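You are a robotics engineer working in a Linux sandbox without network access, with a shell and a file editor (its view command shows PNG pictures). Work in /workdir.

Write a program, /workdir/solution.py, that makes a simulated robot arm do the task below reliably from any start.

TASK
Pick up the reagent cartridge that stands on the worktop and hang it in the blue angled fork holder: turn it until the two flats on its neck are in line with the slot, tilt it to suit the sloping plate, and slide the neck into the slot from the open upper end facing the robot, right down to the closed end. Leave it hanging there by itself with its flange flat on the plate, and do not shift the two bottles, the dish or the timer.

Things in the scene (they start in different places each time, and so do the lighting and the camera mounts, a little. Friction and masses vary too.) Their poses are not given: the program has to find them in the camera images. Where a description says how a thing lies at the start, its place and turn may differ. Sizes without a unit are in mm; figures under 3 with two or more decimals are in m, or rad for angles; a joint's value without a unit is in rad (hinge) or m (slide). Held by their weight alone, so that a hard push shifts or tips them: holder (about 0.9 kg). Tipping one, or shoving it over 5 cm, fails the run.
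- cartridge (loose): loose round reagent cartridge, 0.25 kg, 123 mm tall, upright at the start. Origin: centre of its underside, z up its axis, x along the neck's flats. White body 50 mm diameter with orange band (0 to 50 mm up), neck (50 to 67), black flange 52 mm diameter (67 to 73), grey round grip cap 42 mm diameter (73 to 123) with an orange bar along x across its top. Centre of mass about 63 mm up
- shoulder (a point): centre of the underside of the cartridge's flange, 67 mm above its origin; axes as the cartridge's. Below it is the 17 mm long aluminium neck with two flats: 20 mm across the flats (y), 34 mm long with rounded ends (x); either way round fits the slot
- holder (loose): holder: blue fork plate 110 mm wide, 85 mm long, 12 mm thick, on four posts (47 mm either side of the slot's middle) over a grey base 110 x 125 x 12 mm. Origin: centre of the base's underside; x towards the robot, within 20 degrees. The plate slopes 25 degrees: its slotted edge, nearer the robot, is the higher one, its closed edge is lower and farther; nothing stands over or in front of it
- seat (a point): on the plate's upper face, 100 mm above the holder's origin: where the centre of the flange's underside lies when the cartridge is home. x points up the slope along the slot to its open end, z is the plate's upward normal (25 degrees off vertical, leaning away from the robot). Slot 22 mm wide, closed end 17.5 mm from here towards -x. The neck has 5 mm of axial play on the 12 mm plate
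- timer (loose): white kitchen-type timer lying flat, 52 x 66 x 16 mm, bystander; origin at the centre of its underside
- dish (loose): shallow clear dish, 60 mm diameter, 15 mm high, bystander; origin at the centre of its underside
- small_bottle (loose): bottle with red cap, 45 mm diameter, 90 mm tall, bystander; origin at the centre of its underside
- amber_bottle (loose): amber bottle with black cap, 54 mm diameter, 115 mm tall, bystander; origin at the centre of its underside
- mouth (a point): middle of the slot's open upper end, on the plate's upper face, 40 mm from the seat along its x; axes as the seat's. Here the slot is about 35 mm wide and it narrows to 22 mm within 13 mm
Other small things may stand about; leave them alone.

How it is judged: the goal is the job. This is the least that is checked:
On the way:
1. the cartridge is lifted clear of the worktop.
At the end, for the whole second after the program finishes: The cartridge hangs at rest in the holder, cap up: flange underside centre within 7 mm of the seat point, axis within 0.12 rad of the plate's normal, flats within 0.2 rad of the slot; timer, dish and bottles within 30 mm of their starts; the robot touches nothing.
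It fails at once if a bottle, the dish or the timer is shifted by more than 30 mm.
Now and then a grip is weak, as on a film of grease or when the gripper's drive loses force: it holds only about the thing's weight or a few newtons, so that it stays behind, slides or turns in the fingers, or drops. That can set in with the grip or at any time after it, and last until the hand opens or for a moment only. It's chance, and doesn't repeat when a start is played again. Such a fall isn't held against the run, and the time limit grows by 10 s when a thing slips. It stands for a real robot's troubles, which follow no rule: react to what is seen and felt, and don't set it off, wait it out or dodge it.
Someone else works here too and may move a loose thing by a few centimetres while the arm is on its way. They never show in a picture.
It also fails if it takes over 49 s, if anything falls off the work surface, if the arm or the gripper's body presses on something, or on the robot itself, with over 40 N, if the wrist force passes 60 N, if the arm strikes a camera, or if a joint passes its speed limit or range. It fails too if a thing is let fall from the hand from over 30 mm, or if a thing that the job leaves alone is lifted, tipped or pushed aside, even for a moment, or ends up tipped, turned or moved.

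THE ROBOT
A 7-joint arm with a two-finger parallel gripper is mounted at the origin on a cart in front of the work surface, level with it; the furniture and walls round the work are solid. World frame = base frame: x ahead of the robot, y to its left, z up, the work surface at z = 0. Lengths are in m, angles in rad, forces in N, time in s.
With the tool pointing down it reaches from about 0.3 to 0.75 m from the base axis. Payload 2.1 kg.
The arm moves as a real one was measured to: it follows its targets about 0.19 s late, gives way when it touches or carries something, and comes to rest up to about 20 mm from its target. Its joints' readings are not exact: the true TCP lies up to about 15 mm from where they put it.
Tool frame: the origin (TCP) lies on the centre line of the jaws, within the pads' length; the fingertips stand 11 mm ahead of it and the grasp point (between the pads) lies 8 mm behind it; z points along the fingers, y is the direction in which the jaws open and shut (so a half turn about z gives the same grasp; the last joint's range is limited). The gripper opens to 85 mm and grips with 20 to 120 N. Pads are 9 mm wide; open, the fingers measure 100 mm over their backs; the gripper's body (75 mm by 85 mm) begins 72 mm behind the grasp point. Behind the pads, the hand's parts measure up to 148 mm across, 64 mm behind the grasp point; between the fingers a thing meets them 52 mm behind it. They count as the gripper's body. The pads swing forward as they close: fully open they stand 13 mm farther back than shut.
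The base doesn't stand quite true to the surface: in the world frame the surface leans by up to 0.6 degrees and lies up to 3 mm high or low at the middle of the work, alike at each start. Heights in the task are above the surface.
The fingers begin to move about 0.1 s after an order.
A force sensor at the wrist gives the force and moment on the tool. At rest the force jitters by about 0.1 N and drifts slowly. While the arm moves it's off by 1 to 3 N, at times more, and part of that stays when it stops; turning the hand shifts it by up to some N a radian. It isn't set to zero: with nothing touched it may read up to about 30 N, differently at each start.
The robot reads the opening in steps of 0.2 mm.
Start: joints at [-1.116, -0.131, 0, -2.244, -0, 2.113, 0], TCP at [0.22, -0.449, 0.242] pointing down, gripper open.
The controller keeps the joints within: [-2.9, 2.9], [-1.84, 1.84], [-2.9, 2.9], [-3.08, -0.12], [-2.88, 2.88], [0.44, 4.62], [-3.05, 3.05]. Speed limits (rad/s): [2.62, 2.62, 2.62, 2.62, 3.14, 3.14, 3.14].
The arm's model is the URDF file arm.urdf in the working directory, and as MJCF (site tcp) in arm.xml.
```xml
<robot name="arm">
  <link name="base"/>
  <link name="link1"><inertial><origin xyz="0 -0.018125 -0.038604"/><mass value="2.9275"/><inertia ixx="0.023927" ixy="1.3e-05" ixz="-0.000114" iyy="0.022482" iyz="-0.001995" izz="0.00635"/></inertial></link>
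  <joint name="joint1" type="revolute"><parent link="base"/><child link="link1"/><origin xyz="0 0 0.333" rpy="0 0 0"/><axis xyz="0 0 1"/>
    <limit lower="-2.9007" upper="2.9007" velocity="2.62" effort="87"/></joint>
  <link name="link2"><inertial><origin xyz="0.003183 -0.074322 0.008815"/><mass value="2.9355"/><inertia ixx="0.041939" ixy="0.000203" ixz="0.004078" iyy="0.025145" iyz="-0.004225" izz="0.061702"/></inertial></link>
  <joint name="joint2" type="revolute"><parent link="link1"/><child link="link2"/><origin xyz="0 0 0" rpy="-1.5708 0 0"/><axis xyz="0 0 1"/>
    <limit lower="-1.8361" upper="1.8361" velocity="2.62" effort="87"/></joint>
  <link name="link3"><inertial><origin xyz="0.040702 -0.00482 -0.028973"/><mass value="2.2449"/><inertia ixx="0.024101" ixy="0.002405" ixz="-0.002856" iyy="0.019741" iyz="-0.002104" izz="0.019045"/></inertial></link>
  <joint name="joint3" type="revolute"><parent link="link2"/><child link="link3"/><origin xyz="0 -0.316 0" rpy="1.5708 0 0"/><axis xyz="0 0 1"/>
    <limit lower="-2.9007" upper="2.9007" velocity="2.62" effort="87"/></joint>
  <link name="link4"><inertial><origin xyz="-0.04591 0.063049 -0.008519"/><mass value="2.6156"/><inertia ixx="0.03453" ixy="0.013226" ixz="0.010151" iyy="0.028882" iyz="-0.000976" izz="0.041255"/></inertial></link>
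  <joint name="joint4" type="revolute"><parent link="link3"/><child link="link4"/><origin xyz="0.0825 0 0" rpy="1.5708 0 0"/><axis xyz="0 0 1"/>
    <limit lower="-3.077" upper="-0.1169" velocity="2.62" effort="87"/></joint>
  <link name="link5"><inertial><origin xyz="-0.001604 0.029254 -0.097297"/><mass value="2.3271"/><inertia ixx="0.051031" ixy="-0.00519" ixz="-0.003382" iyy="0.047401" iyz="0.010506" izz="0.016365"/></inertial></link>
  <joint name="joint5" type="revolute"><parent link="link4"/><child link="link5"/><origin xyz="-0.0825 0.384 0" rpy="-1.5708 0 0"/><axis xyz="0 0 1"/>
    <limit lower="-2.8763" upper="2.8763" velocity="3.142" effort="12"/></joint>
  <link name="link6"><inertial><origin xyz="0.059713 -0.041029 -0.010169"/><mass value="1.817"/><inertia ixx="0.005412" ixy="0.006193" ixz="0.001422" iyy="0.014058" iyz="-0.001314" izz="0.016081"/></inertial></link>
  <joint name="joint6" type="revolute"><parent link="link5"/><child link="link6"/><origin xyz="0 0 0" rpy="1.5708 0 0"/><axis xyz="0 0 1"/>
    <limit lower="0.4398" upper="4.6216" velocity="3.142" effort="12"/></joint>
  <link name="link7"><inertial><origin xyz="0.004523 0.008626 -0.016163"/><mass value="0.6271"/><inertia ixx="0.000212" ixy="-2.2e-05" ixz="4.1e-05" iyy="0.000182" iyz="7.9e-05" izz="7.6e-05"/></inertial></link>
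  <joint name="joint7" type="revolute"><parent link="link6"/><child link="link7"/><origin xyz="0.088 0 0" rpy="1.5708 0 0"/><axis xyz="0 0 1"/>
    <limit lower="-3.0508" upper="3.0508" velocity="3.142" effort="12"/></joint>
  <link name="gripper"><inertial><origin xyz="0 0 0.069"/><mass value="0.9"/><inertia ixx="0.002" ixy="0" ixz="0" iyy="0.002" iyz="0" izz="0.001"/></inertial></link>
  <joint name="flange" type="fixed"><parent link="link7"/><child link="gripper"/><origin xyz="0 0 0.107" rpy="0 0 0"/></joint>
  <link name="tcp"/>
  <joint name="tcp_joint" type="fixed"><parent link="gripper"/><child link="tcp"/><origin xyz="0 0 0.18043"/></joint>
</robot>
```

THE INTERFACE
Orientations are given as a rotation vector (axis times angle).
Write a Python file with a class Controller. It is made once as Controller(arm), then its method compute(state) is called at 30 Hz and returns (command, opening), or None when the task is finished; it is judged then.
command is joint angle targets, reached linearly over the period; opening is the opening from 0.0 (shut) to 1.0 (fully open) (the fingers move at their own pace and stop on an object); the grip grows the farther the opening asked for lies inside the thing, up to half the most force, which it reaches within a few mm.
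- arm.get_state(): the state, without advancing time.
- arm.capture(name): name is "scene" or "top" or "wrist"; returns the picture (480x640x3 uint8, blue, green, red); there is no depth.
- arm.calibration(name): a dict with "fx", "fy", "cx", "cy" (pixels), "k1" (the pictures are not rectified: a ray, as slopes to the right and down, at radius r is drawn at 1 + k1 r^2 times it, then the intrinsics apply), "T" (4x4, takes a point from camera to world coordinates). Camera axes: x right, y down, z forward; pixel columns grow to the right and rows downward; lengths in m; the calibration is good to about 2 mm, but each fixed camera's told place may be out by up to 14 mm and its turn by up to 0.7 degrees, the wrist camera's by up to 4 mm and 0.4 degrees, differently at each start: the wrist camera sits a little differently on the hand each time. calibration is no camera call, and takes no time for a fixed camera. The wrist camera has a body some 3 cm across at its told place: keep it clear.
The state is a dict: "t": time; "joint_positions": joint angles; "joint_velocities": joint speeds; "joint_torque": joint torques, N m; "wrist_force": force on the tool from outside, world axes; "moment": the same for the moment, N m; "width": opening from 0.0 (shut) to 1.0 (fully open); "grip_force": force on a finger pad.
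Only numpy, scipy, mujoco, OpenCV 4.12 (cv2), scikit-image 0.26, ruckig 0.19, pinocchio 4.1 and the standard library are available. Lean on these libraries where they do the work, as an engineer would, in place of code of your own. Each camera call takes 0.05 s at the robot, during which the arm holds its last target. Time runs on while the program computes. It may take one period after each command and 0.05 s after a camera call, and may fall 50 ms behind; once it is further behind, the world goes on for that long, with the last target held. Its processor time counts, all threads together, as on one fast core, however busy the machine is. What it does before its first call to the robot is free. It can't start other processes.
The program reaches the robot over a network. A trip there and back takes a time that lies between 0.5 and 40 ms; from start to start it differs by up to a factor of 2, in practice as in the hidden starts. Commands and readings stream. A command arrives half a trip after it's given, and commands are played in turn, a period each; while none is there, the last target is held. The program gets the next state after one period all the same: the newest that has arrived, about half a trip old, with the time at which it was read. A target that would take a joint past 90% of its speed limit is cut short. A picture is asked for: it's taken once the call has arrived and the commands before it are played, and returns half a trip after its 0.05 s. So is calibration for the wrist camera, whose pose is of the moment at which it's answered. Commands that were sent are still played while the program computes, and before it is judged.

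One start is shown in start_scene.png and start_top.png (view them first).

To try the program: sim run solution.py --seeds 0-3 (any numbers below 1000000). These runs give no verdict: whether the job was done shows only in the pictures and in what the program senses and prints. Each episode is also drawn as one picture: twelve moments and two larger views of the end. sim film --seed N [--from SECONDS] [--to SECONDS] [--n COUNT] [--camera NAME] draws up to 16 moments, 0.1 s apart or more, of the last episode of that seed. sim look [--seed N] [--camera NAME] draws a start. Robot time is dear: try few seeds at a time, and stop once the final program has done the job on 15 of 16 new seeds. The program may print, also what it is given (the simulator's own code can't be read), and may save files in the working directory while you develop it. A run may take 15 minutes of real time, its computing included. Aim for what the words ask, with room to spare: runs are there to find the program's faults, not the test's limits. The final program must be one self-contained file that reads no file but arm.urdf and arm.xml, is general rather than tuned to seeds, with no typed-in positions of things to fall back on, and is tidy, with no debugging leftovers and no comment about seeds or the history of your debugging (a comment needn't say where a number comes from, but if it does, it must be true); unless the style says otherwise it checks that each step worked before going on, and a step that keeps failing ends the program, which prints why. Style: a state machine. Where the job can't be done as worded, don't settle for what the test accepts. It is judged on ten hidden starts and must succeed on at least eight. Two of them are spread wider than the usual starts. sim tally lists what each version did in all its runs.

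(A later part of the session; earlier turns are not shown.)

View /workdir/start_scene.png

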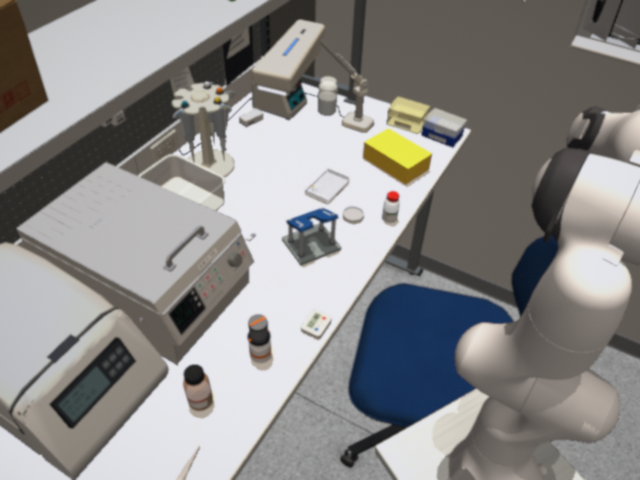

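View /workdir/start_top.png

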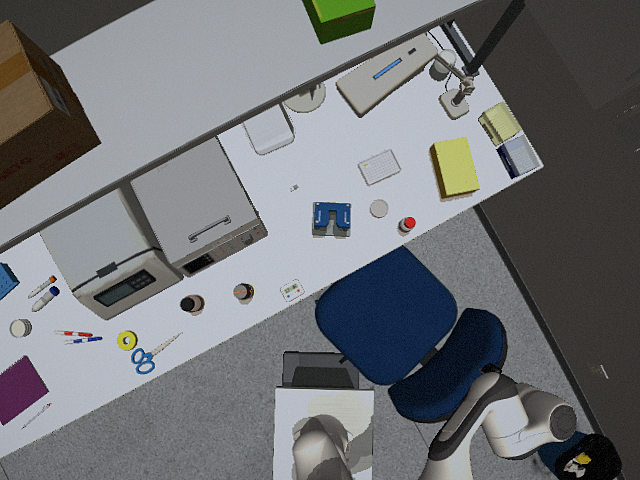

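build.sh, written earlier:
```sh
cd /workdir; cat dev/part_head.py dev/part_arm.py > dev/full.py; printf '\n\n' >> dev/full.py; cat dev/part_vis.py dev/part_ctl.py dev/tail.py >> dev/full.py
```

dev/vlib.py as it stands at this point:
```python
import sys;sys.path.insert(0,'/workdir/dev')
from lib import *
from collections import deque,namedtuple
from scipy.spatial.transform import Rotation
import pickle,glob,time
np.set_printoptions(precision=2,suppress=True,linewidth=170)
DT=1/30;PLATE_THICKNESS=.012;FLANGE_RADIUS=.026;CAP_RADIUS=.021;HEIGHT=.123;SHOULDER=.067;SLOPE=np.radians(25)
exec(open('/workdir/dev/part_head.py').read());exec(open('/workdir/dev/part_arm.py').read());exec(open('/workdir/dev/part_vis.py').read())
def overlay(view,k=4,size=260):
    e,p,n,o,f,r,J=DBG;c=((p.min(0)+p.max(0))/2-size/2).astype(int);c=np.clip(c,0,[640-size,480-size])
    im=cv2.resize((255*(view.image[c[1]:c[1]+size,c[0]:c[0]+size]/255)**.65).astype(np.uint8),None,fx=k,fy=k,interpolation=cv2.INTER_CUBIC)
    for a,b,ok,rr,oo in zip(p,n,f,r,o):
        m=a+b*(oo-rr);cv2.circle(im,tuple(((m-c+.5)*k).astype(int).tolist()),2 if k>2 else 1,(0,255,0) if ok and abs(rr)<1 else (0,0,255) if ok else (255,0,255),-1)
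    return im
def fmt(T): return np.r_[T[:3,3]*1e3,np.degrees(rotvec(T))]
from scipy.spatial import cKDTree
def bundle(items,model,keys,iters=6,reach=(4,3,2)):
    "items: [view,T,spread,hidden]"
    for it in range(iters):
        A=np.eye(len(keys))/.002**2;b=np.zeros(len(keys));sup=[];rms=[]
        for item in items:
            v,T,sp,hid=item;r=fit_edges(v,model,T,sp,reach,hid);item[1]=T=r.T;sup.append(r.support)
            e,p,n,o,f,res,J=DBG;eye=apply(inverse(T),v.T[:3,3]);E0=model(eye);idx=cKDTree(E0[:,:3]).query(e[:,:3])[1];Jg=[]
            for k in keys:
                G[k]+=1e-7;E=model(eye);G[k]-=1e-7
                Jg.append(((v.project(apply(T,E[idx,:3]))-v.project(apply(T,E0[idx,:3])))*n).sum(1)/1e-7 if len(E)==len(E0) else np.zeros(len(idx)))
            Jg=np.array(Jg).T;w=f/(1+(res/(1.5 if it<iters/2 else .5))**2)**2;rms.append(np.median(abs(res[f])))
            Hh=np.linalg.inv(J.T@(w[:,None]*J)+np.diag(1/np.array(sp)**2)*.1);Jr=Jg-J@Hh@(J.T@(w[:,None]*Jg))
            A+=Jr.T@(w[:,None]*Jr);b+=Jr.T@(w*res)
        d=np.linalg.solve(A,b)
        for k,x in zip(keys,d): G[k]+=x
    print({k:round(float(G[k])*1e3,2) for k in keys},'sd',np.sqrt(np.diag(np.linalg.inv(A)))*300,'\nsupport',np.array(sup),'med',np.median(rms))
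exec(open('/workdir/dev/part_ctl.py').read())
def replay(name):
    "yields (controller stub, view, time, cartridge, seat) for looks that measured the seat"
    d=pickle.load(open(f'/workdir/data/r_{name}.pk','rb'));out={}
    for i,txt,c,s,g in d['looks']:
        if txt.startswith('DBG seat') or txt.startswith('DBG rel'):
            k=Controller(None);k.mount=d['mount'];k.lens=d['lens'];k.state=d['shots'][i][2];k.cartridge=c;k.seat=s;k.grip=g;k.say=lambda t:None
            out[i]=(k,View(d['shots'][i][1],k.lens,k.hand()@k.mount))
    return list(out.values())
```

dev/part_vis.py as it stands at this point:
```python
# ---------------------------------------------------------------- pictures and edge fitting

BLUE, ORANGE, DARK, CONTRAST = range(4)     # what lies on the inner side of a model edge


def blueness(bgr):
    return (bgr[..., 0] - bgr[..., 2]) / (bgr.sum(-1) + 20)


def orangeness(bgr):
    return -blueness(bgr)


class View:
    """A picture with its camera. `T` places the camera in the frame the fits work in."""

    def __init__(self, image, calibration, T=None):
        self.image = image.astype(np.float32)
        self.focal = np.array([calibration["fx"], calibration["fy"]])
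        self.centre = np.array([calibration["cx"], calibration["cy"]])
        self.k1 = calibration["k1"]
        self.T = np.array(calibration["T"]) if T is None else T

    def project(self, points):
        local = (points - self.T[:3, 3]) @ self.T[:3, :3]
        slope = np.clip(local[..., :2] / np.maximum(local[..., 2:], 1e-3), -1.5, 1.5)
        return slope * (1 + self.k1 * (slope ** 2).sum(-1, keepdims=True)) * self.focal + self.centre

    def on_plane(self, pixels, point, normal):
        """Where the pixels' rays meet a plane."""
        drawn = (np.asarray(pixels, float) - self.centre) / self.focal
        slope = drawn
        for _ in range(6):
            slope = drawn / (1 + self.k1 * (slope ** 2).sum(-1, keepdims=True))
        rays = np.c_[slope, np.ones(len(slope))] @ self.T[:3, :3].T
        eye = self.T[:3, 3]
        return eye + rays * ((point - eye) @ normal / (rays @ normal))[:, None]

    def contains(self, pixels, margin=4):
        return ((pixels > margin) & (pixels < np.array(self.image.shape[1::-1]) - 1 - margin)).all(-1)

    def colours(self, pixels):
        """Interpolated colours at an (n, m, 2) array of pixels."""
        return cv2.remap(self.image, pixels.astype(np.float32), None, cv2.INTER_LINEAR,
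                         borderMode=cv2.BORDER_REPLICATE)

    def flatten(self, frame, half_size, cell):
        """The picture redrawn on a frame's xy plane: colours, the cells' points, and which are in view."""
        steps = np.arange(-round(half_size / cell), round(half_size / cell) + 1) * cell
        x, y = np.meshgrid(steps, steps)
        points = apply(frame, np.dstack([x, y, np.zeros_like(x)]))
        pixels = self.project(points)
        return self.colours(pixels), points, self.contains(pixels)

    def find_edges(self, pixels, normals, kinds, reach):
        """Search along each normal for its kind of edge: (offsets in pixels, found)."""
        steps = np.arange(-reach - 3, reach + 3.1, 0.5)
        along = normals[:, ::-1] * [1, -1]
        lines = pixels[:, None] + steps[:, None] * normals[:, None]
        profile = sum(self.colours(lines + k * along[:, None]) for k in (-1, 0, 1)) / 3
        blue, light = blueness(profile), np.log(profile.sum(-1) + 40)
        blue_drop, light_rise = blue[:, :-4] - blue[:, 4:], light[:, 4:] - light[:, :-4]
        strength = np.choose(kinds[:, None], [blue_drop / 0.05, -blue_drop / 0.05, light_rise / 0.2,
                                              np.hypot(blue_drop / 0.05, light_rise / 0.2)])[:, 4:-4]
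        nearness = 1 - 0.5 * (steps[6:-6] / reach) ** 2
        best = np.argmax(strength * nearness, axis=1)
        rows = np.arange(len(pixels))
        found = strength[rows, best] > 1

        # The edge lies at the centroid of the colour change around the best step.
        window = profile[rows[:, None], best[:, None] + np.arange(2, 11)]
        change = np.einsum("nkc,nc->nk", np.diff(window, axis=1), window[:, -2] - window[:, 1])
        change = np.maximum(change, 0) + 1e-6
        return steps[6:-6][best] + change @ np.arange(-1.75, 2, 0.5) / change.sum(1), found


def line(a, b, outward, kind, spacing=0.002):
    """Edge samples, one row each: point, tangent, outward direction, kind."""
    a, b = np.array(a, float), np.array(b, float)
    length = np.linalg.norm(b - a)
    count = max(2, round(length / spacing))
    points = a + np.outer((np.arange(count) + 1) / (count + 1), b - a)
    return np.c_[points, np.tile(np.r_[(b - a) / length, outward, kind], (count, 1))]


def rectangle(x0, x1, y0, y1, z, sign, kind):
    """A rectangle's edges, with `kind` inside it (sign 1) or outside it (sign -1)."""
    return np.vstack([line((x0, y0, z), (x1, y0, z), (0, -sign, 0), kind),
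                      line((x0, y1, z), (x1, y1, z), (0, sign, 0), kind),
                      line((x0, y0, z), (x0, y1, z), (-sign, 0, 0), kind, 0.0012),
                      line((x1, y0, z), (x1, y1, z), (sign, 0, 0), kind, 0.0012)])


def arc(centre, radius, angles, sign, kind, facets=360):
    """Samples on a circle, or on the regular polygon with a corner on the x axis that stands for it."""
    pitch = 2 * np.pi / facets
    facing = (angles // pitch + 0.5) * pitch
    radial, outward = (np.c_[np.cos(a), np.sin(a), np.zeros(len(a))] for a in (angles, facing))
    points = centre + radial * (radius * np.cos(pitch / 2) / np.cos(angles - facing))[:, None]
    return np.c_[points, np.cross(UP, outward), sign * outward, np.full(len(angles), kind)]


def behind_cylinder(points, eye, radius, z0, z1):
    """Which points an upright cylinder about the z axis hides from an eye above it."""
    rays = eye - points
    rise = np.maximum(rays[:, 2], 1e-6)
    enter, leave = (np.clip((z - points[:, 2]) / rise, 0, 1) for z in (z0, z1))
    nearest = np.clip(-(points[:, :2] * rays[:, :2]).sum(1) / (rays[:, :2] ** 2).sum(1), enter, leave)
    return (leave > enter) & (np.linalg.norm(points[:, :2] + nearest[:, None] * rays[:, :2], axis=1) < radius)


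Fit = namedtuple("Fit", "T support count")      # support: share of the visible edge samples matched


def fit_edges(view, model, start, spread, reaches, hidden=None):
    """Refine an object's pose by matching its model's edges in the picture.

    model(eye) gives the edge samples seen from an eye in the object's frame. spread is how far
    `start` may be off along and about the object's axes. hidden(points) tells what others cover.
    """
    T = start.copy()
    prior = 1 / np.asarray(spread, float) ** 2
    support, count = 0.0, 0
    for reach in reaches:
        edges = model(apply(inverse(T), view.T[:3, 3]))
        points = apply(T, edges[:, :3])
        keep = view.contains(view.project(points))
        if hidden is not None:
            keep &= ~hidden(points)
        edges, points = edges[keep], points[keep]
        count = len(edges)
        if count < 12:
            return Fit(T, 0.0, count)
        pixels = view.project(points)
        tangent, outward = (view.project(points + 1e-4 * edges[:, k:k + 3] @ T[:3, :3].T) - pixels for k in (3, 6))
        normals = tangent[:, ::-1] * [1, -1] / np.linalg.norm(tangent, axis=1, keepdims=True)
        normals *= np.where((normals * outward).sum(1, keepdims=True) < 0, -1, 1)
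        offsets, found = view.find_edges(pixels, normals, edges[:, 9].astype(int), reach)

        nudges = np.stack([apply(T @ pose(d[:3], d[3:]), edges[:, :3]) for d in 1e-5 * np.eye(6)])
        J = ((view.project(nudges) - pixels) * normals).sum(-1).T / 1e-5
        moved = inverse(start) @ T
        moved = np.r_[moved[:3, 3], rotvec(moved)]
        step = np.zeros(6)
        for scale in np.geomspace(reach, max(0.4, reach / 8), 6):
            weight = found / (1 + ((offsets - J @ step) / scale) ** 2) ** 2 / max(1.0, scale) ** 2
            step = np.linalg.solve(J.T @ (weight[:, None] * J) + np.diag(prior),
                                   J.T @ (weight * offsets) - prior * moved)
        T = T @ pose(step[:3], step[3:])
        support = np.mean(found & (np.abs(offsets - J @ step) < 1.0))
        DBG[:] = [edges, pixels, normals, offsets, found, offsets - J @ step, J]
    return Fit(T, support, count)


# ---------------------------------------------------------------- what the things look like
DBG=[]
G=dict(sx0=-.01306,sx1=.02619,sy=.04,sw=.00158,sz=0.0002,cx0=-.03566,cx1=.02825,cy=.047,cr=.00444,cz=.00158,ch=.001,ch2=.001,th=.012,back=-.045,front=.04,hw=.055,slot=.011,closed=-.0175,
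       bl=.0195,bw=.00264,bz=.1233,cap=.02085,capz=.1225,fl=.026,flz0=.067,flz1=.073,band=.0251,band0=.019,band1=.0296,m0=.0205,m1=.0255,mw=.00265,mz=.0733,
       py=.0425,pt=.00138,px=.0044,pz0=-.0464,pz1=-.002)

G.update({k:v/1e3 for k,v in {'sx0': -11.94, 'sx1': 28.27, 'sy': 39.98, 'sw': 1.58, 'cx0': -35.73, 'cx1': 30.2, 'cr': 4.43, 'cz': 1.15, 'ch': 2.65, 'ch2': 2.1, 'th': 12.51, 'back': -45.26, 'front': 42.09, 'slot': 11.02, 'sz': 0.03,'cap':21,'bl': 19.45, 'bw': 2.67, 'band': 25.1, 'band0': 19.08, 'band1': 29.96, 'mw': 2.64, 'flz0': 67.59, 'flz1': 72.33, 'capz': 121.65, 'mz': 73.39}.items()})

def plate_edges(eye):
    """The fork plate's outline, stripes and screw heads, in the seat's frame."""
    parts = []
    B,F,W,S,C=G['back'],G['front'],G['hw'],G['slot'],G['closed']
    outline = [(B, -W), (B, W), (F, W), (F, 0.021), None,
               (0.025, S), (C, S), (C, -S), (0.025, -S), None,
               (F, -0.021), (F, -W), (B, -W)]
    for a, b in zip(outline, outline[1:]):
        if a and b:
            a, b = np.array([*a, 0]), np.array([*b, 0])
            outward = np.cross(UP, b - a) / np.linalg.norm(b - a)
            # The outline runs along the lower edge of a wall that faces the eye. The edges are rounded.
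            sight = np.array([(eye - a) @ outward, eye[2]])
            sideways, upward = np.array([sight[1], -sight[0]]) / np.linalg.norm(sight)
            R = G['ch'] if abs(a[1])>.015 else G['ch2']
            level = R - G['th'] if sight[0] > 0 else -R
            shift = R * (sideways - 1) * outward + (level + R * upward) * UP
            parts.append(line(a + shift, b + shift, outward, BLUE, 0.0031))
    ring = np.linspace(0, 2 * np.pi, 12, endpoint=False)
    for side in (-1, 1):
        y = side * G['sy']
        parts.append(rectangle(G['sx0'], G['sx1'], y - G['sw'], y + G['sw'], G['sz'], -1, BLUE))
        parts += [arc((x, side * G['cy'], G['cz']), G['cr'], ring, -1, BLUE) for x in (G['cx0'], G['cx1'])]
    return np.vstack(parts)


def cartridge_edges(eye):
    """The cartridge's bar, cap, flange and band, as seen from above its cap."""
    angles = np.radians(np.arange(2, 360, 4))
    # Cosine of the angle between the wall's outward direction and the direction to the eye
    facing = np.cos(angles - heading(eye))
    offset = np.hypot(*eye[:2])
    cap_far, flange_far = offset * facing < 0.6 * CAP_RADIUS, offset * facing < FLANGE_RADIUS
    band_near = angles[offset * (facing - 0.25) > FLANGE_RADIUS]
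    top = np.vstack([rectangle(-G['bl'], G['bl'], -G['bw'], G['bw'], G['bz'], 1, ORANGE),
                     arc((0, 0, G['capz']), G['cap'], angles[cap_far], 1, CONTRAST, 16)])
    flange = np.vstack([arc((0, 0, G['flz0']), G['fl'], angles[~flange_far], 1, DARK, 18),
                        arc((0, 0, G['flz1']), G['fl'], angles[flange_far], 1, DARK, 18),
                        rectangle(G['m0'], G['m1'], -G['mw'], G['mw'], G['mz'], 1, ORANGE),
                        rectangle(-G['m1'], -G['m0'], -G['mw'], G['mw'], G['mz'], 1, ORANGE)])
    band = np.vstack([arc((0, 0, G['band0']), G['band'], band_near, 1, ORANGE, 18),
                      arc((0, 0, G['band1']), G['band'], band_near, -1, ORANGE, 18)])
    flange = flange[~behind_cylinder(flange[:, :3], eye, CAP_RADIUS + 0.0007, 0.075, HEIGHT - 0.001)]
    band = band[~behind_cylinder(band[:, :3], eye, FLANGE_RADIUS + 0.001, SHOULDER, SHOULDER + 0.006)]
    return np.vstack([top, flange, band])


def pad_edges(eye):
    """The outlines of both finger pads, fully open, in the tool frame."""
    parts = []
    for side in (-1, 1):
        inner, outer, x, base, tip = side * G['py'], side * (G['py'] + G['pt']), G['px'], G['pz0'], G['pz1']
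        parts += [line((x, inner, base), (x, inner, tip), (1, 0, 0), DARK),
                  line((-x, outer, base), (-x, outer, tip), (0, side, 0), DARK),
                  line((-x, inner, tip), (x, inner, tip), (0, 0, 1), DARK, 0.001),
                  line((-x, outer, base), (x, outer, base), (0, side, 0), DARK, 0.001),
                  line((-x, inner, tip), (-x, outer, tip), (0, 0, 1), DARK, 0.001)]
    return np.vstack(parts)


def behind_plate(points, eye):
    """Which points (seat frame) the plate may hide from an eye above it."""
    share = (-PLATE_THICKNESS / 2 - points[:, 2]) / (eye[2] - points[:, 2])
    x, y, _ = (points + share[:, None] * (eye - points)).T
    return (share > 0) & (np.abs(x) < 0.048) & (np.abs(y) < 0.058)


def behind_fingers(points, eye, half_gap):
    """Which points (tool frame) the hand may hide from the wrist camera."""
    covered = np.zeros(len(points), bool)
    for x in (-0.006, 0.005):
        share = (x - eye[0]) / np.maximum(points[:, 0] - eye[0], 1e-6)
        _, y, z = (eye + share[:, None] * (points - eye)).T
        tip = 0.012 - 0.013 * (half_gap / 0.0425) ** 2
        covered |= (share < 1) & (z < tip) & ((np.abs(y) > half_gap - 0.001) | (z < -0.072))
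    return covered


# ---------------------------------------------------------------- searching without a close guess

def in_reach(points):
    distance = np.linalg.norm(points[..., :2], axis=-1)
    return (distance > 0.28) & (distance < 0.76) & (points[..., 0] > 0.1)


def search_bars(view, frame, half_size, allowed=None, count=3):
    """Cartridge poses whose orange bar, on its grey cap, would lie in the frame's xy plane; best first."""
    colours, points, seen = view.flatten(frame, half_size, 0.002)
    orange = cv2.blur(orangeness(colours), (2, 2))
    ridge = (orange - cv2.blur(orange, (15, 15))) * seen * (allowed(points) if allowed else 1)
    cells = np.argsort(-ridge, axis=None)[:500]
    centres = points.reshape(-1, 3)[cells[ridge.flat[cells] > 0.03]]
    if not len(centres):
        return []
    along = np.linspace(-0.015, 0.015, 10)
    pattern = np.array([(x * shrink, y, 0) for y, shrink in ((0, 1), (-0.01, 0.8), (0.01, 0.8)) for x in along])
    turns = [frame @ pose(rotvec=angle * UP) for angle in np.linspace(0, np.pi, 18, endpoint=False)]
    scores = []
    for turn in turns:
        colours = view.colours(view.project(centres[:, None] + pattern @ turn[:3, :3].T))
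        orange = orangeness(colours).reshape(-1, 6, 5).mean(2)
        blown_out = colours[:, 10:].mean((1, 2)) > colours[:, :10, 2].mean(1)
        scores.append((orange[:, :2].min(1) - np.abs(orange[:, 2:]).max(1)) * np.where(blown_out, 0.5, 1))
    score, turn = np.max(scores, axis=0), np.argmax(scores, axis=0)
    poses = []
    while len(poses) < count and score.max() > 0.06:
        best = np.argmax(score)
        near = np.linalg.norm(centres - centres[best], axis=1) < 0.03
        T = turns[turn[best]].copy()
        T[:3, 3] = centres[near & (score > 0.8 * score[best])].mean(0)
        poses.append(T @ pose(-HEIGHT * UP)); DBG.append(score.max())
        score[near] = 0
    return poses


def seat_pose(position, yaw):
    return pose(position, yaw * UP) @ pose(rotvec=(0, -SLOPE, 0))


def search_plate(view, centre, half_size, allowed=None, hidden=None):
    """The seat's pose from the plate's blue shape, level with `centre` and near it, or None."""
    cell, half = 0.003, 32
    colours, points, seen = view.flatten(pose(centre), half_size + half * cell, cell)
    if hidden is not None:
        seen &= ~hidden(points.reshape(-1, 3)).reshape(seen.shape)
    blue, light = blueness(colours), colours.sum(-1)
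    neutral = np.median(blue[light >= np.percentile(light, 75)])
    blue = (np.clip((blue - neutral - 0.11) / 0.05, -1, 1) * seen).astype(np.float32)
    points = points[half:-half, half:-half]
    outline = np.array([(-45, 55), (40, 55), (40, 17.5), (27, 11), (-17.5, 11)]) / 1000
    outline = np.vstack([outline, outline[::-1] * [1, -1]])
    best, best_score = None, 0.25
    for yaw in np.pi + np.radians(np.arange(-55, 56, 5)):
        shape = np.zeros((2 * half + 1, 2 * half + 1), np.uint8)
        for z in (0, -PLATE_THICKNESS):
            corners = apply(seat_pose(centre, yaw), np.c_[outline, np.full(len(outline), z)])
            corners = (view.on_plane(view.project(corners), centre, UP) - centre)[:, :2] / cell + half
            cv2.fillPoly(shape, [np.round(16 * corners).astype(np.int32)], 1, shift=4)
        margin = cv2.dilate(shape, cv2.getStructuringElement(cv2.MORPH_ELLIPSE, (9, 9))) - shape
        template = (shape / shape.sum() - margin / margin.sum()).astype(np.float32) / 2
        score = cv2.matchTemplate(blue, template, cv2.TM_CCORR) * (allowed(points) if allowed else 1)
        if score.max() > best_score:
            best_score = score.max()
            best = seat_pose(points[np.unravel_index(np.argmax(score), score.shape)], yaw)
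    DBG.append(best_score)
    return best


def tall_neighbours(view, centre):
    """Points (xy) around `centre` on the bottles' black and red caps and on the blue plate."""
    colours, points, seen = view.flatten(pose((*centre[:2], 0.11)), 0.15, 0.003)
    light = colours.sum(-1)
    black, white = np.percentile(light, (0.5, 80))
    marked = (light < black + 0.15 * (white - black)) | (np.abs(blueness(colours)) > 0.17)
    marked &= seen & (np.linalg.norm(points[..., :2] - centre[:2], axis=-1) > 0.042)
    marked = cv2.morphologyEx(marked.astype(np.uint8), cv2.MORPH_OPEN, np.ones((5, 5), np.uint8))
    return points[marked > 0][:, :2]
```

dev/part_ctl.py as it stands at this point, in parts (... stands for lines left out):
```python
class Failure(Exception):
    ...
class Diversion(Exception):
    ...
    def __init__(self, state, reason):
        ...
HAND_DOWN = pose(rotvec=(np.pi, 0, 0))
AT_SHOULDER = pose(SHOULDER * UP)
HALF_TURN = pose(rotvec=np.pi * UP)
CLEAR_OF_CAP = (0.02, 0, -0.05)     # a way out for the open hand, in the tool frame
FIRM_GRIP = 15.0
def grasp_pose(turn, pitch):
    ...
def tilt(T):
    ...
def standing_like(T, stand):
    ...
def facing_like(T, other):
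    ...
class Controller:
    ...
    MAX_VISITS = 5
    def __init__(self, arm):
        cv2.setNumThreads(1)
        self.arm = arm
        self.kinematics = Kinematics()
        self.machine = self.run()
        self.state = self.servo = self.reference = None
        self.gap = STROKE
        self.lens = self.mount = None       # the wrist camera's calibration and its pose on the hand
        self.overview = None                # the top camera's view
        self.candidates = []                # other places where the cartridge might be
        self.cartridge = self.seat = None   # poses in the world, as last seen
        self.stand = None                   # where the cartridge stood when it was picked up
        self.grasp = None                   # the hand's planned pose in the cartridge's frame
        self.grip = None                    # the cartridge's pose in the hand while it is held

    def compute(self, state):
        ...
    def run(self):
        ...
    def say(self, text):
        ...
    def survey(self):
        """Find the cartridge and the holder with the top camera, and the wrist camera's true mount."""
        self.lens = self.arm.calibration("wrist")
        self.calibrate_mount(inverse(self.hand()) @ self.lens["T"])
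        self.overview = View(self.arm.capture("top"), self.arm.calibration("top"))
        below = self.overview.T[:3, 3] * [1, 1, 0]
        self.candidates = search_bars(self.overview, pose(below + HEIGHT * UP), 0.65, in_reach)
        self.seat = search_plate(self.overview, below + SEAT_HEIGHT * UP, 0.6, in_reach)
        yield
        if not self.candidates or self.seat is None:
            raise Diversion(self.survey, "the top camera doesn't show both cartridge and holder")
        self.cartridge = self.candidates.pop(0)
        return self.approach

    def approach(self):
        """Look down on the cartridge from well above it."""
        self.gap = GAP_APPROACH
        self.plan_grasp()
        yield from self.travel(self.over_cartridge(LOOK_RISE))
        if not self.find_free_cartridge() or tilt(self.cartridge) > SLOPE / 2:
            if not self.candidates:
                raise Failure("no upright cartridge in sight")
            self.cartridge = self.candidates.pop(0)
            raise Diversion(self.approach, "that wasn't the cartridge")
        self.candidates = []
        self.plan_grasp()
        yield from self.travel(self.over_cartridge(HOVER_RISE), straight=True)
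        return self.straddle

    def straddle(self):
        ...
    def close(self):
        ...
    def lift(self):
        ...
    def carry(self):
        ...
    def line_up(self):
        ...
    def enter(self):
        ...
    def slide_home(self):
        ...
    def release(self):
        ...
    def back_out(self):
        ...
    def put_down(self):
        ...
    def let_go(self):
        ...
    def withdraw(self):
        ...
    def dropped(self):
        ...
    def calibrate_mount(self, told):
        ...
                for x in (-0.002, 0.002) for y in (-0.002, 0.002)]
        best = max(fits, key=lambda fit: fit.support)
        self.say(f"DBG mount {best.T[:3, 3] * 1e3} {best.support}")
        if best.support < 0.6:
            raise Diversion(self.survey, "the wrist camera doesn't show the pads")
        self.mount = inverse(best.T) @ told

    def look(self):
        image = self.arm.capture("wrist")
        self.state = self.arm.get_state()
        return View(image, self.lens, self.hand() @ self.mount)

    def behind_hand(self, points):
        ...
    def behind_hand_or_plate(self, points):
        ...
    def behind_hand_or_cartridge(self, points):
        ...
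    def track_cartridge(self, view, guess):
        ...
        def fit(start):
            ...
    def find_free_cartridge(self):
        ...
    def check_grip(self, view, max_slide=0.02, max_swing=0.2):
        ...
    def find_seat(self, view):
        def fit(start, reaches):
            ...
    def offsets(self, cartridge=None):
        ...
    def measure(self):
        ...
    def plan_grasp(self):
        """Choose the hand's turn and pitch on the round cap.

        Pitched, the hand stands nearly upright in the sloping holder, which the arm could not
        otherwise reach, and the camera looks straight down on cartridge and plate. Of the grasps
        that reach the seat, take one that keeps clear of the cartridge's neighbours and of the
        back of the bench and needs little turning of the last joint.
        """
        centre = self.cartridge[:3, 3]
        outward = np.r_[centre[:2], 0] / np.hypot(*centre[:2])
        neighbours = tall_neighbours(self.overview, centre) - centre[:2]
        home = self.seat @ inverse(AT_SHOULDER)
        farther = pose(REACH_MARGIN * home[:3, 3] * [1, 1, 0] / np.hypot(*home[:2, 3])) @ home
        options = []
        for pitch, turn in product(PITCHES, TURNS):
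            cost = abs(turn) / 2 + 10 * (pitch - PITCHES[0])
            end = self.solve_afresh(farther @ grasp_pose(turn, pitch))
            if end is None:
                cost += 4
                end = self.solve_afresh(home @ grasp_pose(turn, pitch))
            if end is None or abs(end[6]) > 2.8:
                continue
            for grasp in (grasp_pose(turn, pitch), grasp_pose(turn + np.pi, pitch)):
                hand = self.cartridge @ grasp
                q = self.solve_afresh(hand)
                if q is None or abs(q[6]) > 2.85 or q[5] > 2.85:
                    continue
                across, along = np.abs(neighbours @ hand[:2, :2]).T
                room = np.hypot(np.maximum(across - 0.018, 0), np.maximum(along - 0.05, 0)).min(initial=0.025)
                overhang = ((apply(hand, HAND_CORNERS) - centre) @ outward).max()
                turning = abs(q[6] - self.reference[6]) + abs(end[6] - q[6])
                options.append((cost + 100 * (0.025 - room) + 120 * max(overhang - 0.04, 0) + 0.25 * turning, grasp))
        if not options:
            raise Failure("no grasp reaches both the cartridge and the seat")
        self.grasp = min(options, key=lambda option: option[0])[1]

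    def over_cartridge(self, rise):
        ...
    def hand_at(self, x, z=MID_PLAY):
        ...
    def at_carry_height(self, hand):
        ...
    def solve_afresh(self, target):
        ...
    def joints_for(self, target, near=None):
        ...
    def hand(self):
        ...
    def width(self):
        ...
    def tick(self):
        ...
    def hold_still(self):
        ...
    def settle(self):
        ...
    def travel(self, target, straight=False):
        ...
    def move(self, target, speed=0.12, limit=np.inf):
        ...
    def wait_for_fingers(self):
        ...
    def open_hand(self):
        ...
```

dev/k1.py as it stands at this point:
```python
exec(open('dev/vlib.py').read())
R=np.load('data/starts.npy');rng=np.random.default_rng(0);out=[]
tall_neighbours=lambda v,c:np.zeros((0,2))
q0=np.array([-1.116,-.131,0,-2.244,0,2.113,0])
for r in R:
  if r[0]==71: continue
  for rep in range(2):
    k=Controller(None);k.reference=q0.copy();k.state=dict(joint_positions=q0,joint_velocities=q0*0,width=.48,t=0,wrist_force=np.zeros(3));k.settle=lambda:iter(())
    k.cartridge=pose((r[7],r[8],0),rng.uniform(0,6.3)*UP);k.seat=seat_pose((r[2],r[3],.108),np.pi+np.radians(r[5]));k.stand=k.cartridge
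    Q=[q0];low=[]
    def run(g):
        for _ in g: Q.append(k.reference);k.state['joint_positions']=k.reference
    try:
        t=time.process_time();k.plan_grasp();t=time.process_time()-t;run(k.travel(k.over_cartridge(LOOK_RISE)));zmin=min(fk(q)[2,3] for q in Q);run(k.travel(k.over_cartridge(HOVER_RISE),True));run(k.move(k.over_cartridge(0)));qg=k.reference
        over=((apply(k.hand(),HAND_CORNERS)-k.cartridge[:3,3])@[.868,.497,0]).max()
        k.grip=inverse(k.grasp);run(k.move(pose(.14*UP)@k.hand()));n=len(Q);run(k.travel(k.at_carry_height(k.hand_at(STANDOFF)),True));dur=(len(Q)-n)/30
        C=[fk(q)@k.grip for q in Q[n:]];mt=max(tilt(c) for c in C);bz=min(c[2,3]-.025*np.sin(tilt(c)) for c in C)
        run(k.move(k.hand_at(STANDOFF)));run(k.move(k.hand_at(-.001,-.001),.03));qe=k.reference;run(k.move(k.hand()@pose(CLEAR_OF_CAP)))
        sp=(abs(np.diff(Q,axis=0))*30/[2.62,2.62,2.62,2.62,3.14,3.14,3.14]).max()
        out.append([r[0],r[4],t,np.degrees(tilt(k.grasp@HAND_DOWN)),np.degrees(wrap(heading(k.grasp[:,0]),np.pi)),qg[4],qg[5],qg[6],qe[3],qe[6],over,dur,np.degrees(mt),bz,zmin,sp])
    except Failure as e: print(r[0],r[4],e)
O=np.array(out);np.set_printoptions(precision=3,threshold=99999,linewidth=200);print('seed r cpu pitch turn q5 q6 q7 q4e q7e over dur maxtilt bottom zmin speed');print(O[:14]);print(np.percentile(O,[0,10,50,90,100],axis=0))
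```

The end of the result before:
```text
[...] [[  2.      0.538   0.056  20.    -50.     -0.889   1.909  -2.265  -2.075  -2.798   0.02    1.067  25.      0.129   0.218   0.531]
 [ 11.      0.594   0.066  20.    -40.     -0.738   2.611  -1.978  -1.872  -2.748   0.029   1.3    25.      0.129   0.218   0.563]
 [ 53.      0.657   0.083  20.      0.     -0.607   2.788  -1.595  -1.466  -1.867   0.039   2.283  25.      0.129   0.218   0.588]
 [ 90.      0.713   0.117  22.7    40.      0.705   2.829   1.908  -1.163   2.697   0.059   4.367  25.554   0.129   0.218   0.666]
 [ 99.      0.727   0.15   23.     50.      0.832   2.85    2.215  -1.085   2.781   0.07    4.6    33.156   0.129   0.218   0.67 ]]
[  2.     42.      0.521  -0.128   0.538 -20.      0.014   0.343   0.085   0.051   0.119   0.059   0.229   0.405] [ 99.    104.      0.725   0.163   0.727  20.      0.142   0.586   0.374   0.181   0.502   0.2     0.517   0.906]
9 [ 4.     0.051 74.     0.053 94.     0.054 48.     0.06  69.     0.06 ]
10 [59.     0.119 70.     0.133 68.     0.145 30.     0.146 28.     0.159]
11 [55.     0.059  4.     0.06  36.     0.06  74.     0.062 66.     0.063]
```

```bash
cd /workdir; python - <<'E'
exec(open('dev/sub.py').read())
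s=open('dev/part_vis.py').read();s=s[:s.index("def tall_neighbours")]+'''def find_obstacles(view, centre):
    """Points (xy) near the cartridge at `centre`: on things about as tall as it (the bottles' black
    and red caps, the blue plate), and on bulky equipment beyond it, which may be taller."""
    colours, points, seen = view.flatten(pose((*centre[:2], 0.11)), 0.2, 0.004)
    points, light = points[..., :2], colours.sum(-1)
    relative = points - centre[:2]
    seen &= np.linalg.norm(relative, axis=-1) > 0.04
    black, white = np.percentile(light, (0.5, 85))
    light = (light - black) / (white - black)

    def patches(mask, cells):
        disc = cv2.getStructuringElement(cv2.MORPH_ELLIPSE, (cells, cells))
        return cv2.morphologyEx((mask & seen).astype(np.uint8), cv2.MORPH_OPEN, disc) > 0

    small = patches((light < 0.15) | (np.abs(blueness(colours)) > 0.17), 5)
    bulky = patches(cv2.medianBlur(light.astype(np.float32), 3) < 0.85, 17) & (relative @ centre[:2] > 0)
    return points[small], points[bulky]
''';open('dev/part_vis.py','w').write(s)
sub('dev/part_ctl.py',
("        self.cartridge = self.candidates.pop(0)\n        return self.approach","        self.try_next_candidate()\n        return self.approach"),
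("            self.cartridge = self.candidates.pop(0)\n","            self.try_next_candidate()\n"),
("        self.cartridge = self.seat = None ","        self.sighted = None                 # the cartridge's place in the top camera's view\n        self.cartridge = self.seat = None "),
("    def look(self):",'''    def try_next_candidate(self):
        self.cartridge = self.candidates.pop(0)
        self.sighted = self.cartridge[:3, 3].copy()

    def look(self):'''),
("""neighbours and of the
        back of the bench and needs""","""neighbours
        and needs"""),
(("        outward = np.r_","        home ="),'''        # Where the two cameras disagree, either the cartridge was moved or the top camera is off.
        small, bulky = (np.vstack([points - centre[:2], points - self.sighted[:2]])
                        for points in find_obstacles(self.overview, self.sighted))
'''),
(("                across, along =","        if not options"),'''                across, along = np.abs(small @ hand[:2, :2]).T
                finger_room = np.hypot(np.maximum(across - 0.018, 0), np.maximum(along - 0.05, 0)).min(initial=0.02)
                corners = (apply(hand, HAND_CORNERS) - centre)[:, :2]
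                hand_room = min(np.linalg.norm(bulky - corner, axis=1).min(initial=0.025) for corner in corners)
                turning = abs(q[6] - self.reference[6]) + 2 * abs(end[6] - q[6])
                options.append((cost + 100 * (0.02 - finger_room) + 300 * (0.025 - hand_room)
                                + 2 * max(q[5] - 2.5, 0) + 0.2 * turning, grasp))
'''))
E
cat > dev/k1.py <<'E'
exec(open('dev/vlib.py').read())
sh=pickle.load(open(sorted(glob.glob('data/p1*'))[1],'rb'))[1][2];cal=sh[2]
import os
if not os.path.exists('data/reg.pk'):
  sift=cv2.SIFT_create();g=lambda im:cv2.equalizeHist(cv2.cvtColor(im,cv2.COLOR_BGR2GRAY))
  m=np.zeros((480,640),np.uint8);cv2.fillPoly(m,[np.array([(0,260),(240,130),(440,40),(550,170),(0,460)])],1)
  k0,d0=sift.detectAndCompute(g(sh[1]),m);W={}
  for f in sorted(glob.glob('data/t/*'),key=lambda f:int(f[7:-4])):
    im=cv2.imread(f);k,d=sift.detectAndCompute(g(im),None);ms=[a for a,b in cv2.BFMatcher().knnMatch(d0,d,2) if a.distance<.8*b.distance]
    H,inl=cv2.findHomography(np.float32([k[a.trainIdx].pt for a in ms]),np.float32([k0[a.queryIdx].pt for a in ms]),cv2.RANSAC,2.5)
    v=View(cv2.warpPerspective(im,H,(640,480)),cal)
    W[int(f[7:-4])]=(v.image.astype(np.uint8),search_bars(v,pose((.4,0,HEIGHT)),.65,in_reach)[0],search_plate(v,np.array([*v.T[:2,3],.1]),.6,in_reach))
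  pickle.dump(W,open('data/reg.pk','wb'))
W=pickle.load(open('data/reg.pk','rb'));rng=np.random.default_rng(0);out=[];ims=[]
q0=np.array([-1.116,-.131,0,-2.244,0,2.113,0])
for seed,(im,B,S) in W.items():
  for rep in range(2):
    k=Controller(None);k.reference=q0.copy();k.state=dict(joint_positions=q0,joint_velocities=q0*0,width=.48,t=0,wrist_force=np.zeros(3));k.settle=lambda:iter(())
    k.overview=View(im,cal);k.cartridge=B@pose(rotvec=rep*rng.uniform(0,6.3)*UP);k.sighted=B[:3,3];k.seat=pose(.008*UP)@S;k.stand=k.cartridge
    Q=[q0]
    def run(g):
        for _ in g: Q.append(k.reference);k.state['joint_positions']=k.reference
    try:
        t=time.process_time();k.plan_grasp();t=time.process_time()-t;run(k.travel(k.over_cartridge(LOOK_RISE)));zmin=min(fk(q)[2,3] for q in Q);run(k.travel(k.over_cartridge(HOVER_RISE),True));run(k.move(k.over_cartridge(0)));qg=k.reference
        cs=apply(k.hand(),HAND_CORNERS);over=.668-(cs@[.868,.497,0]).max()
        if rep==0:
            im=im.copy()
            for pts,col in zip(find_obstacles(k.overview,k.sighted),((255,0,255),(0,0,255))):
                for p in k.overview.project(np.c_[pts,np.full(len(pts),.11)]): im[int(p[1]),int(p[0])]=col
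            cs[:,2]=.11;cv2.polylines(im,[cv2.convexHull(k.overview.project(cs).astype(np.int32))],True,(0,255,0));cv2.putText(im,str(seed),(170,340),0,.5,(0,0,0));ims.append((over,im[200:350,165:365]))
        k.grip=inverse(k.grasp);run(k.move(pose(.14*UP)@k.hand()));n=len(Q);run(k.travel(k.at_carry_height(k.hand_at(STANDOFF)),True));dur=(len(Q)-n)/30
        C=[fk(q)@k.grip for q in Q[n:]];mt=max(tilt(c) for c in C);bz=min(c[2,3]-.025*np.sin(tilt(c)) for c in C)
        run(k.move(k.hand_at(STANDOFF)));run(k.move(k.hand_at(-.001,-.001),.03));qe=k.reference;run(k.move(k.hand()@pose(CLEAR_OF_CAP)))
        sp=(abs(np.diff(Q,axis=0))*30/[2.62,2.62,2.62,2.62,3.14,3.14,3.14]).max()
        out.append([seed,np.hypot(*S[:2,3]),t,np.degrees(tilt(k.grasp@HAND_DOWN)),np.degrees(wrap(heading(k.grasp[:,0]),np.pi)),qg[4],qg[5],qg[6],qe[3],qe[6],over,dur,np.degrees(mt),bz,zmin,sp])
    except Failure as e: print(seed,e)
O=np.array(out);np.set_printoptions(precision=3,threshold=99999,linewidth=200);print('seed r cpu pitch turn q5 q6 q7 q4e q7e clear dur maxtilt bottom zmin speed');print(O[np.argsort(O[:,10])[:8]]);print(np.percentile(O,[0,10,50,75,90,100],axis=0))
ims=[i for o,i in sorted(ims,key=lambda x:x[0])][:48];cv2.imwrite('m.png',np.vstack([np.hstack(ims[i:i+8]) for i in range(0,48,8)]))
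E
OMP_NUM_THREADS=1 python dev/k1.py
```

View /workdir/m.png

```text
seed r cpu pitch turn q5 q6 q7 q4e q7e clear dur maxtilt bottom zmin speed
[[ 94.      0.575   0.131  20.    -30.     -0.494   2.336  -1.226  -1.817  -2.13   -0.003   1.167  25.      0.129   0.218   0.572]
 [ 94.      0.575   0.104  20.    -40.     -0.113   1.861  -0.271  -1.749  -1.947  -0.001   1.867  25.      0.129   0.218   0.564]
 [ 74.      0.726   0.14   23.    -40.     -0.051   1.748  -0.109  -1.138  -2.522  -0.001   2.467  25.      0.129   0.218   0.588]
 [ 48.      0.702   0.15   20.    -30.     -0.574   2.55   -1.589  -1.209  -2.582   0.009   1.267  25.      0.129   0.218   0.549]
 [ 48.      0.702   0.141  20.    -30.     -0.575   2.554  -1.596  -1.209  -2.582   0.01    1.267  25.      0.129   0.218   0.549]
 [ 88.      0.627   0.128  20.    -40.      0.481   2.309   1.209  -1.667  -2.496   0.015   3.6    25.      0.129   0.218   0.648]
 [ 22.      0.629   0.134  20.     20.      0.597   2.625   1.688  -1.654   2.614   0.021   1.233  25.      0.129   0.218   0.567]
 [ 88.      0.627   0.137  20.    -30.      0.539   2.441   1.411  -1.702  -2.702   0.026   3.933  25.      0.129   0.218   0.659]]
[[  2.      0.538   0.066  20.    -50.     -0.791   1.748  -1.983  -2.075  -2.802  -0.003   1.033  25.      0.129   0.218   0.499]
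 [ 11.      0.594   0.085  20.    -40.     -0.617   2.009  -1.538  -1.836  -2.737   0.04    1.233  25.      0.129   0.218   0.542]
 [ 53.5     0.656   0.12   20.    -10.     -0.061   2.48   -0.128  -1.444  -2.035   0.063   1.65   25.      0.129   0.218   0.569]
 [ 76.25    0.692   0.136  20.     20.      0.568   2.568   1.3    -1.261   2.553   0.094   2.275  25.      0.129   0.218   0.585]
 [ 90.      0.713   0.15   20.     40.      0.618   2.654   1.493  -1.154   2.7     0.112   3.623  25.055   0.129   0.218   0.644]
 [ 99.      0.727   0.214  23.     50.      0.77    2.822   2.108  -1.085   2.789   0.13    4.433  31.179   0.129   0.218   0.67 ]]
```

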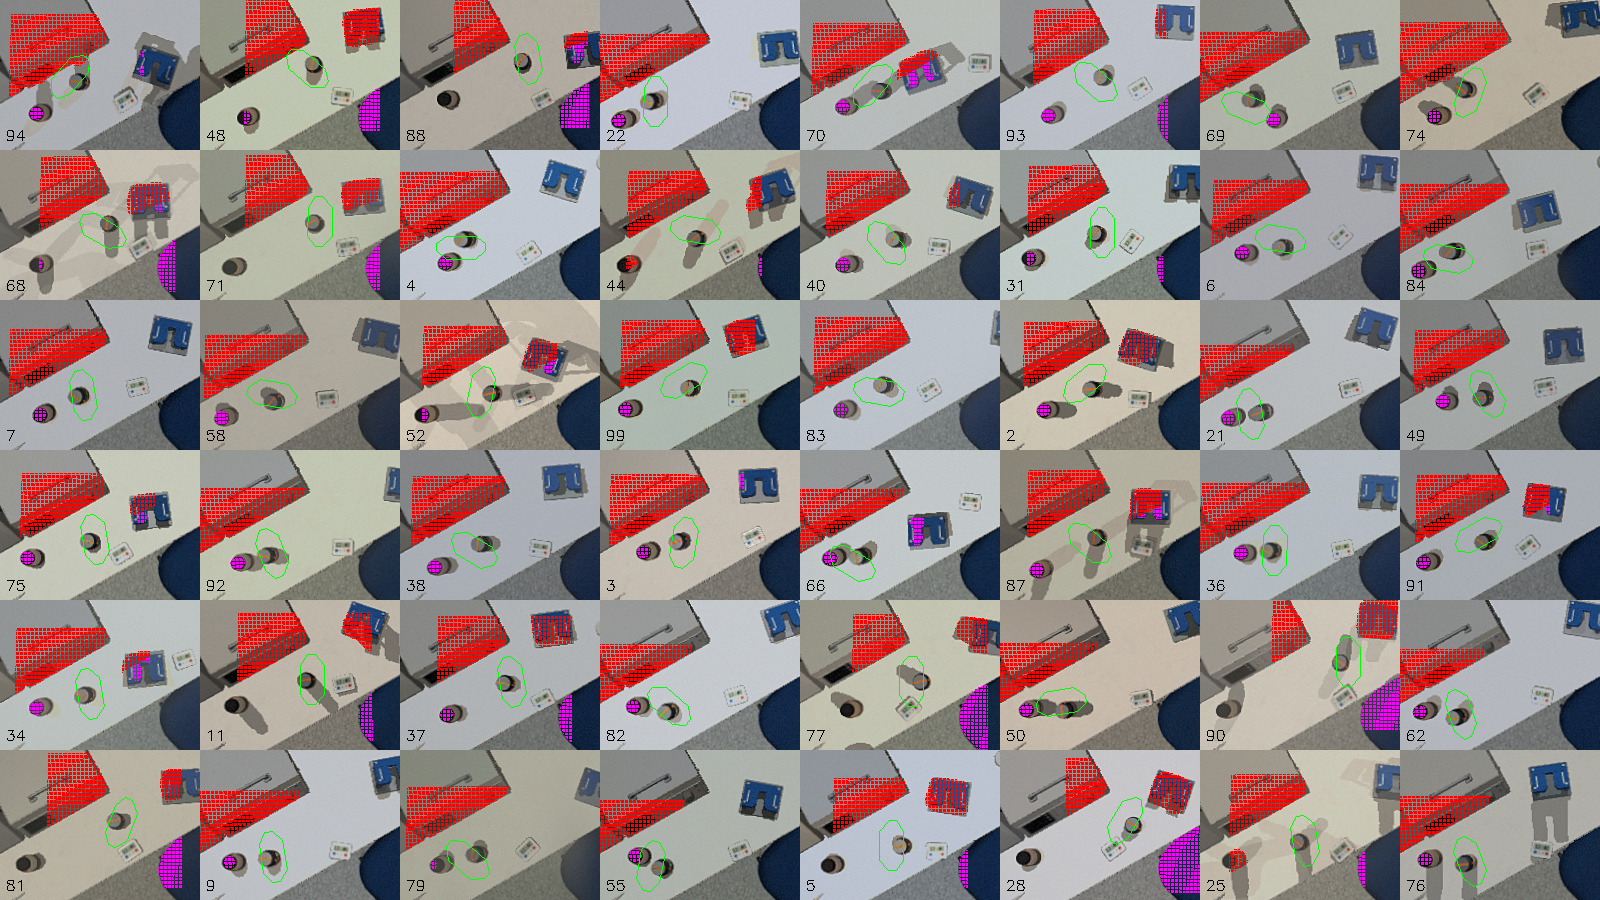

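```bash
cd /workdir; python - <<'E'
exec(open('dev/sub.py').read())
sub('dev/part_ctl.py',
("hand_room = min(np.linalg.norm(bulky - corner, axis=1).min(initial=0.025) for corner in corners)","crowding = np.maximum(1 - np.linalg.norm(bulky - corners[:, None], axis=2) / 0.03, 0).sum()"),
("300 * (0.025 - hand_room)","0.1 * crowding"))
E
OMP_NUM_THREADS=1 python dev/k1.py; sh dev/build.sh;  sim run dev/full.py --seeds 74,94,60,45
```

```text
seed r cpu pitch turn q5 q6 q7 q4e q7e clear dur maxtilt bottom zmin speed
[[ 74.      0.726   0.234  23.     10.      0.679   2.551   1.477  -1.191   2.734   0.01    1.4    25.      0.129   0.218   0.556]
 [ 48.      0.702   0.182  23.     40.     -0.07    1.739  -0.153  -1.178   2.292   0.013   2.5    25.      0.129   0.218   0.588]
 [ 48.      0.702   0.162  23.     40.     -0.073   1.74   -0.158  -1.178   2.292   0.013   2.5    25.      0.129   0.218   0.588]
 [ 88.      0.627   0.122  20.    -40.      0.481   2.309   1.209  -1.667  -2.496   0.015   3.6    25.      0.129   0.218   0.648]
 [ 94.      0.575   0.144  23.      0.     -0.702   2.609  -1.554  -2.015  -2.725   0.018   1.3    25.      0.129   0.218   0.569]
 [ 22.      0.629   0.134  23.     20.      0.713   2.632   1.578  -1.72    2.588   0.023   1.233  25.      0.129   0.218   0.566]
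 [ 88.      0.627   0.127  20.    -30.      0.539   2.441   1.411  -1.702  -2.702   0.026   3.933  25.      0.129   0.218   0.659]
 [ 70.      0.578   0.154  20.    -30.     -0.111   1.913  -0.254  -1.883  -2.538   0.027   2.367  25.      0.129   0.218   0.578]]
[[  2.      0.538   0.09   20.    -50.     -0.72    1.739  -1.983  -2.061  -2.802   0.01    1.033  25.      0.129   0.218   0.507]
 [ 11.      0.594   0.105  20.    -47.     -0.617   2.006  -1.547  -1.852  -2.738   0.039   1.243  25.      0.129   0.218   0.542]
 [ 53.5     0.656   0.131  20.    -10.     -0.07    2.478  -0.15   -1.442  -2.075   0.063   1.65   25.      0.129   0.218   0.569]
 [ 76.25    0.692   0.147  20.     20.      0.568   2.581   1.31   -1.253   2.528   0.094   2.267  25.      0.129   0.218   0.585]
 [ 90.      0.713   0.166  20.     40.      0.624   2.656   1.495  -1.154   2.7     0.111   3.59   25.055   0.129   0.218   0.643]
 [ 99.      0.727   0.257  23.     50.      0.77    2.831   2.108  -1.085   2.789   0.13    4.433  29.491   0.129   0.218   0.67 ]]
seed 74: ran (26.66 s, 0.79 s of it while the program computed)
  peaks (forces smoothed over 0.04 s; joint_speed as a share of its limit): {'wrist_N': 3.53, 'joint_speed': 0.64}
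  printed:
      0.0 s  survey
      0.7 s  approach
      7.4 s  straddle
      9.4 s  close
     10.1 s  lift
     12.8 s  carry
     14.9 s  line_up
     16.3 s  DBG rel [81.6  1.5  3.8  1.8 -3.3]
     17.1 s  DBG rel [63.9  0.8  3.6  3.2 -0.7]
     17.8 s  DBG rel [63.5  0.6  2.5  2.8 -0.3]
     17.8 s  enter
     19.2 s  DBG rel [46.7  0.2  2.8  4.5  0.3]
     20.5 s  DBG rel [29.6  0.2  2.6  2.3  1.2]
     20.5 s  slide_home
     22.1 s  DBG rel [ 2.4  0.7  2.6  5.4 -0.8]
     23.4 s  DBG rel [-0.5 -0.3 -0.8  3.1  1.4]
     23.4 s  release
     24.0 s  DBG rel open [-0.5 -0.1 -2.1  8.7  2.2]
     25.3 s  flange (-0.4, -0.3, -2.8) mm from the seat, lean 0.006 rad, twist 0.006 rad
     25.3 s  done: the cartridge hangs in the holder
    LOG 1916236
seed 94: ran (25.66 s, 0.72 s of it while the program computed)
  peaks (forces smoothed over 0.04 s; joint_speed as a share of its limit): {'wrist_N': 5.44, 'joint_speed': 0.65}; upsets: ['cartridge was moved 22 mm at 2.6 s']
  printed:
      0.0 s  survey
      0.6 s  approach
      4.7 s  straddle
      6.0 s  close
      6.8 s  lift
      9.5 s  carry
     13.8 s  line_up
     15.2 s  DBG rel [80.5  1.8  3.5  0.7 -3.3]
     16.1 s  DBG rel [64.4  0.2  2.7  4.2 -1.6]
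     16.1 s  enter
     17.4 s  DBG rel [46.8  0.2  2.1  0.4 -0.2]
     18.9 s  DBG rel [30.3 -0.1  2.1  2.   1.5]
     18.9 s  slide_home
     20.4 s  DBG rel [ 4.7 -0.   2.1 12.1 11.1]
     22.2 s  DBG rel [-0.5  0.8 -0.3  8.2 -0.1]
     22.2 s  release
     23.1 s  DBG rel open [-0.4  0.8 -2.6 13.8  3.4]
     24.3 s  giving up: can't see the cartridge in the holder after letting go
    LOG 1916541
seed 60: ran (22.74 s, 0.61 s of it while the program computed)
  peaks (forces smoothed over 0.04 s; joint_speed as a share of its limit): {'wrist_N': 4.74, 'joint_speed': 0.54}
  printed:
      0.0 s  survey
      0.6 s  approach
      4.3 s  straddle
      5.6 s  close
      6.3 s  lift
      9.0 s  carry
     11.3 s  line_up
     12.6 s  DBG rel [81.9  1.9  1.5  1.4 -3.2]
     13.8 s  DBG rel [62.8  1.   2.5  6.2  0.6]
     13.8 s  enter
     15.1 s  DBG rel [46.7  0.9  2.1  2.3  0.8]
     16.5 s  DBG rel [29.8  0.2  1.8  2.3  0.1]
     16.5 s  slide_home
     18.0 s  DBG rel [2.9 0.9 2.  5.  0.5]
     19.5 s  DBG rel [-0.6 -0.4 -0.5  4.3  0.3]
     19.5 s  release
     20.2 s  DBG rel open [-0.4 -0.6 -2.6 19.7  0.4]
     21.4 s  flange (-0.2, -0.6, -3.6) mm from the seat, lean 0.006 rad, twist -0.006 rad
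     21.4 s  done: the cartridge hangs in the holder
    LOG 1915825
seed 45: ran (22.39 s, 0.48 s of it while the program computed)
  peaks (forces smoothed over 0.04 s; joint_speed as a share of its limit): {'wrist_N': 4.68, 'joint_speed': 0.59}
  printed:
      0.0 s  survey
      0.5 s  approach
      4.2 s  straddle
      5.5 s  close
      6.3 s  lift
      8.8 s  carry
     10.6 s  line_up
     12.0 s  DBG rel [81.   2.   2.2  4.  -2.5]
     12.9 s  DBG rel [64.   0.5  1.9  1.  -2.3]
     12.9 s  enter
     14.3 s  DBG rel [46.6  0.1  2.1  6.8 -0.2]
     15.6 s  DBG rel [29.7 -0.1  2.   0.5 -0.6]
     15.6 s  slide_home
     17.4 s  DBG rel [ 4.6 -0.2  2.3 13.7 19.4]
     18.9 s  DBG rel [-0.5  1.1 -0.6  0.7  1.7]
     18.9 s  release
     19.6 s  DBG rel open [-0.4  0.8 -2.4 11.7 -1.1]
     21.0 s  flange (-0.2, 0.7, -3.6) mm from the seat, lean 0.007 rad, twist -0.001 rad
     21.0 s  done: the cartridge hangs in the holder
    LOG 1915939
seed 45 drawn, picture: /workdir/pics/film_11_45.png
seed 60 drawn, picture: /workdir/pics/film_11_60.png
seed 74 drawn, picture: /workdir/pics/film_11_74.png
seed 94 drawn, picture: /workdir/pics/film_11_94.png
4 run
```

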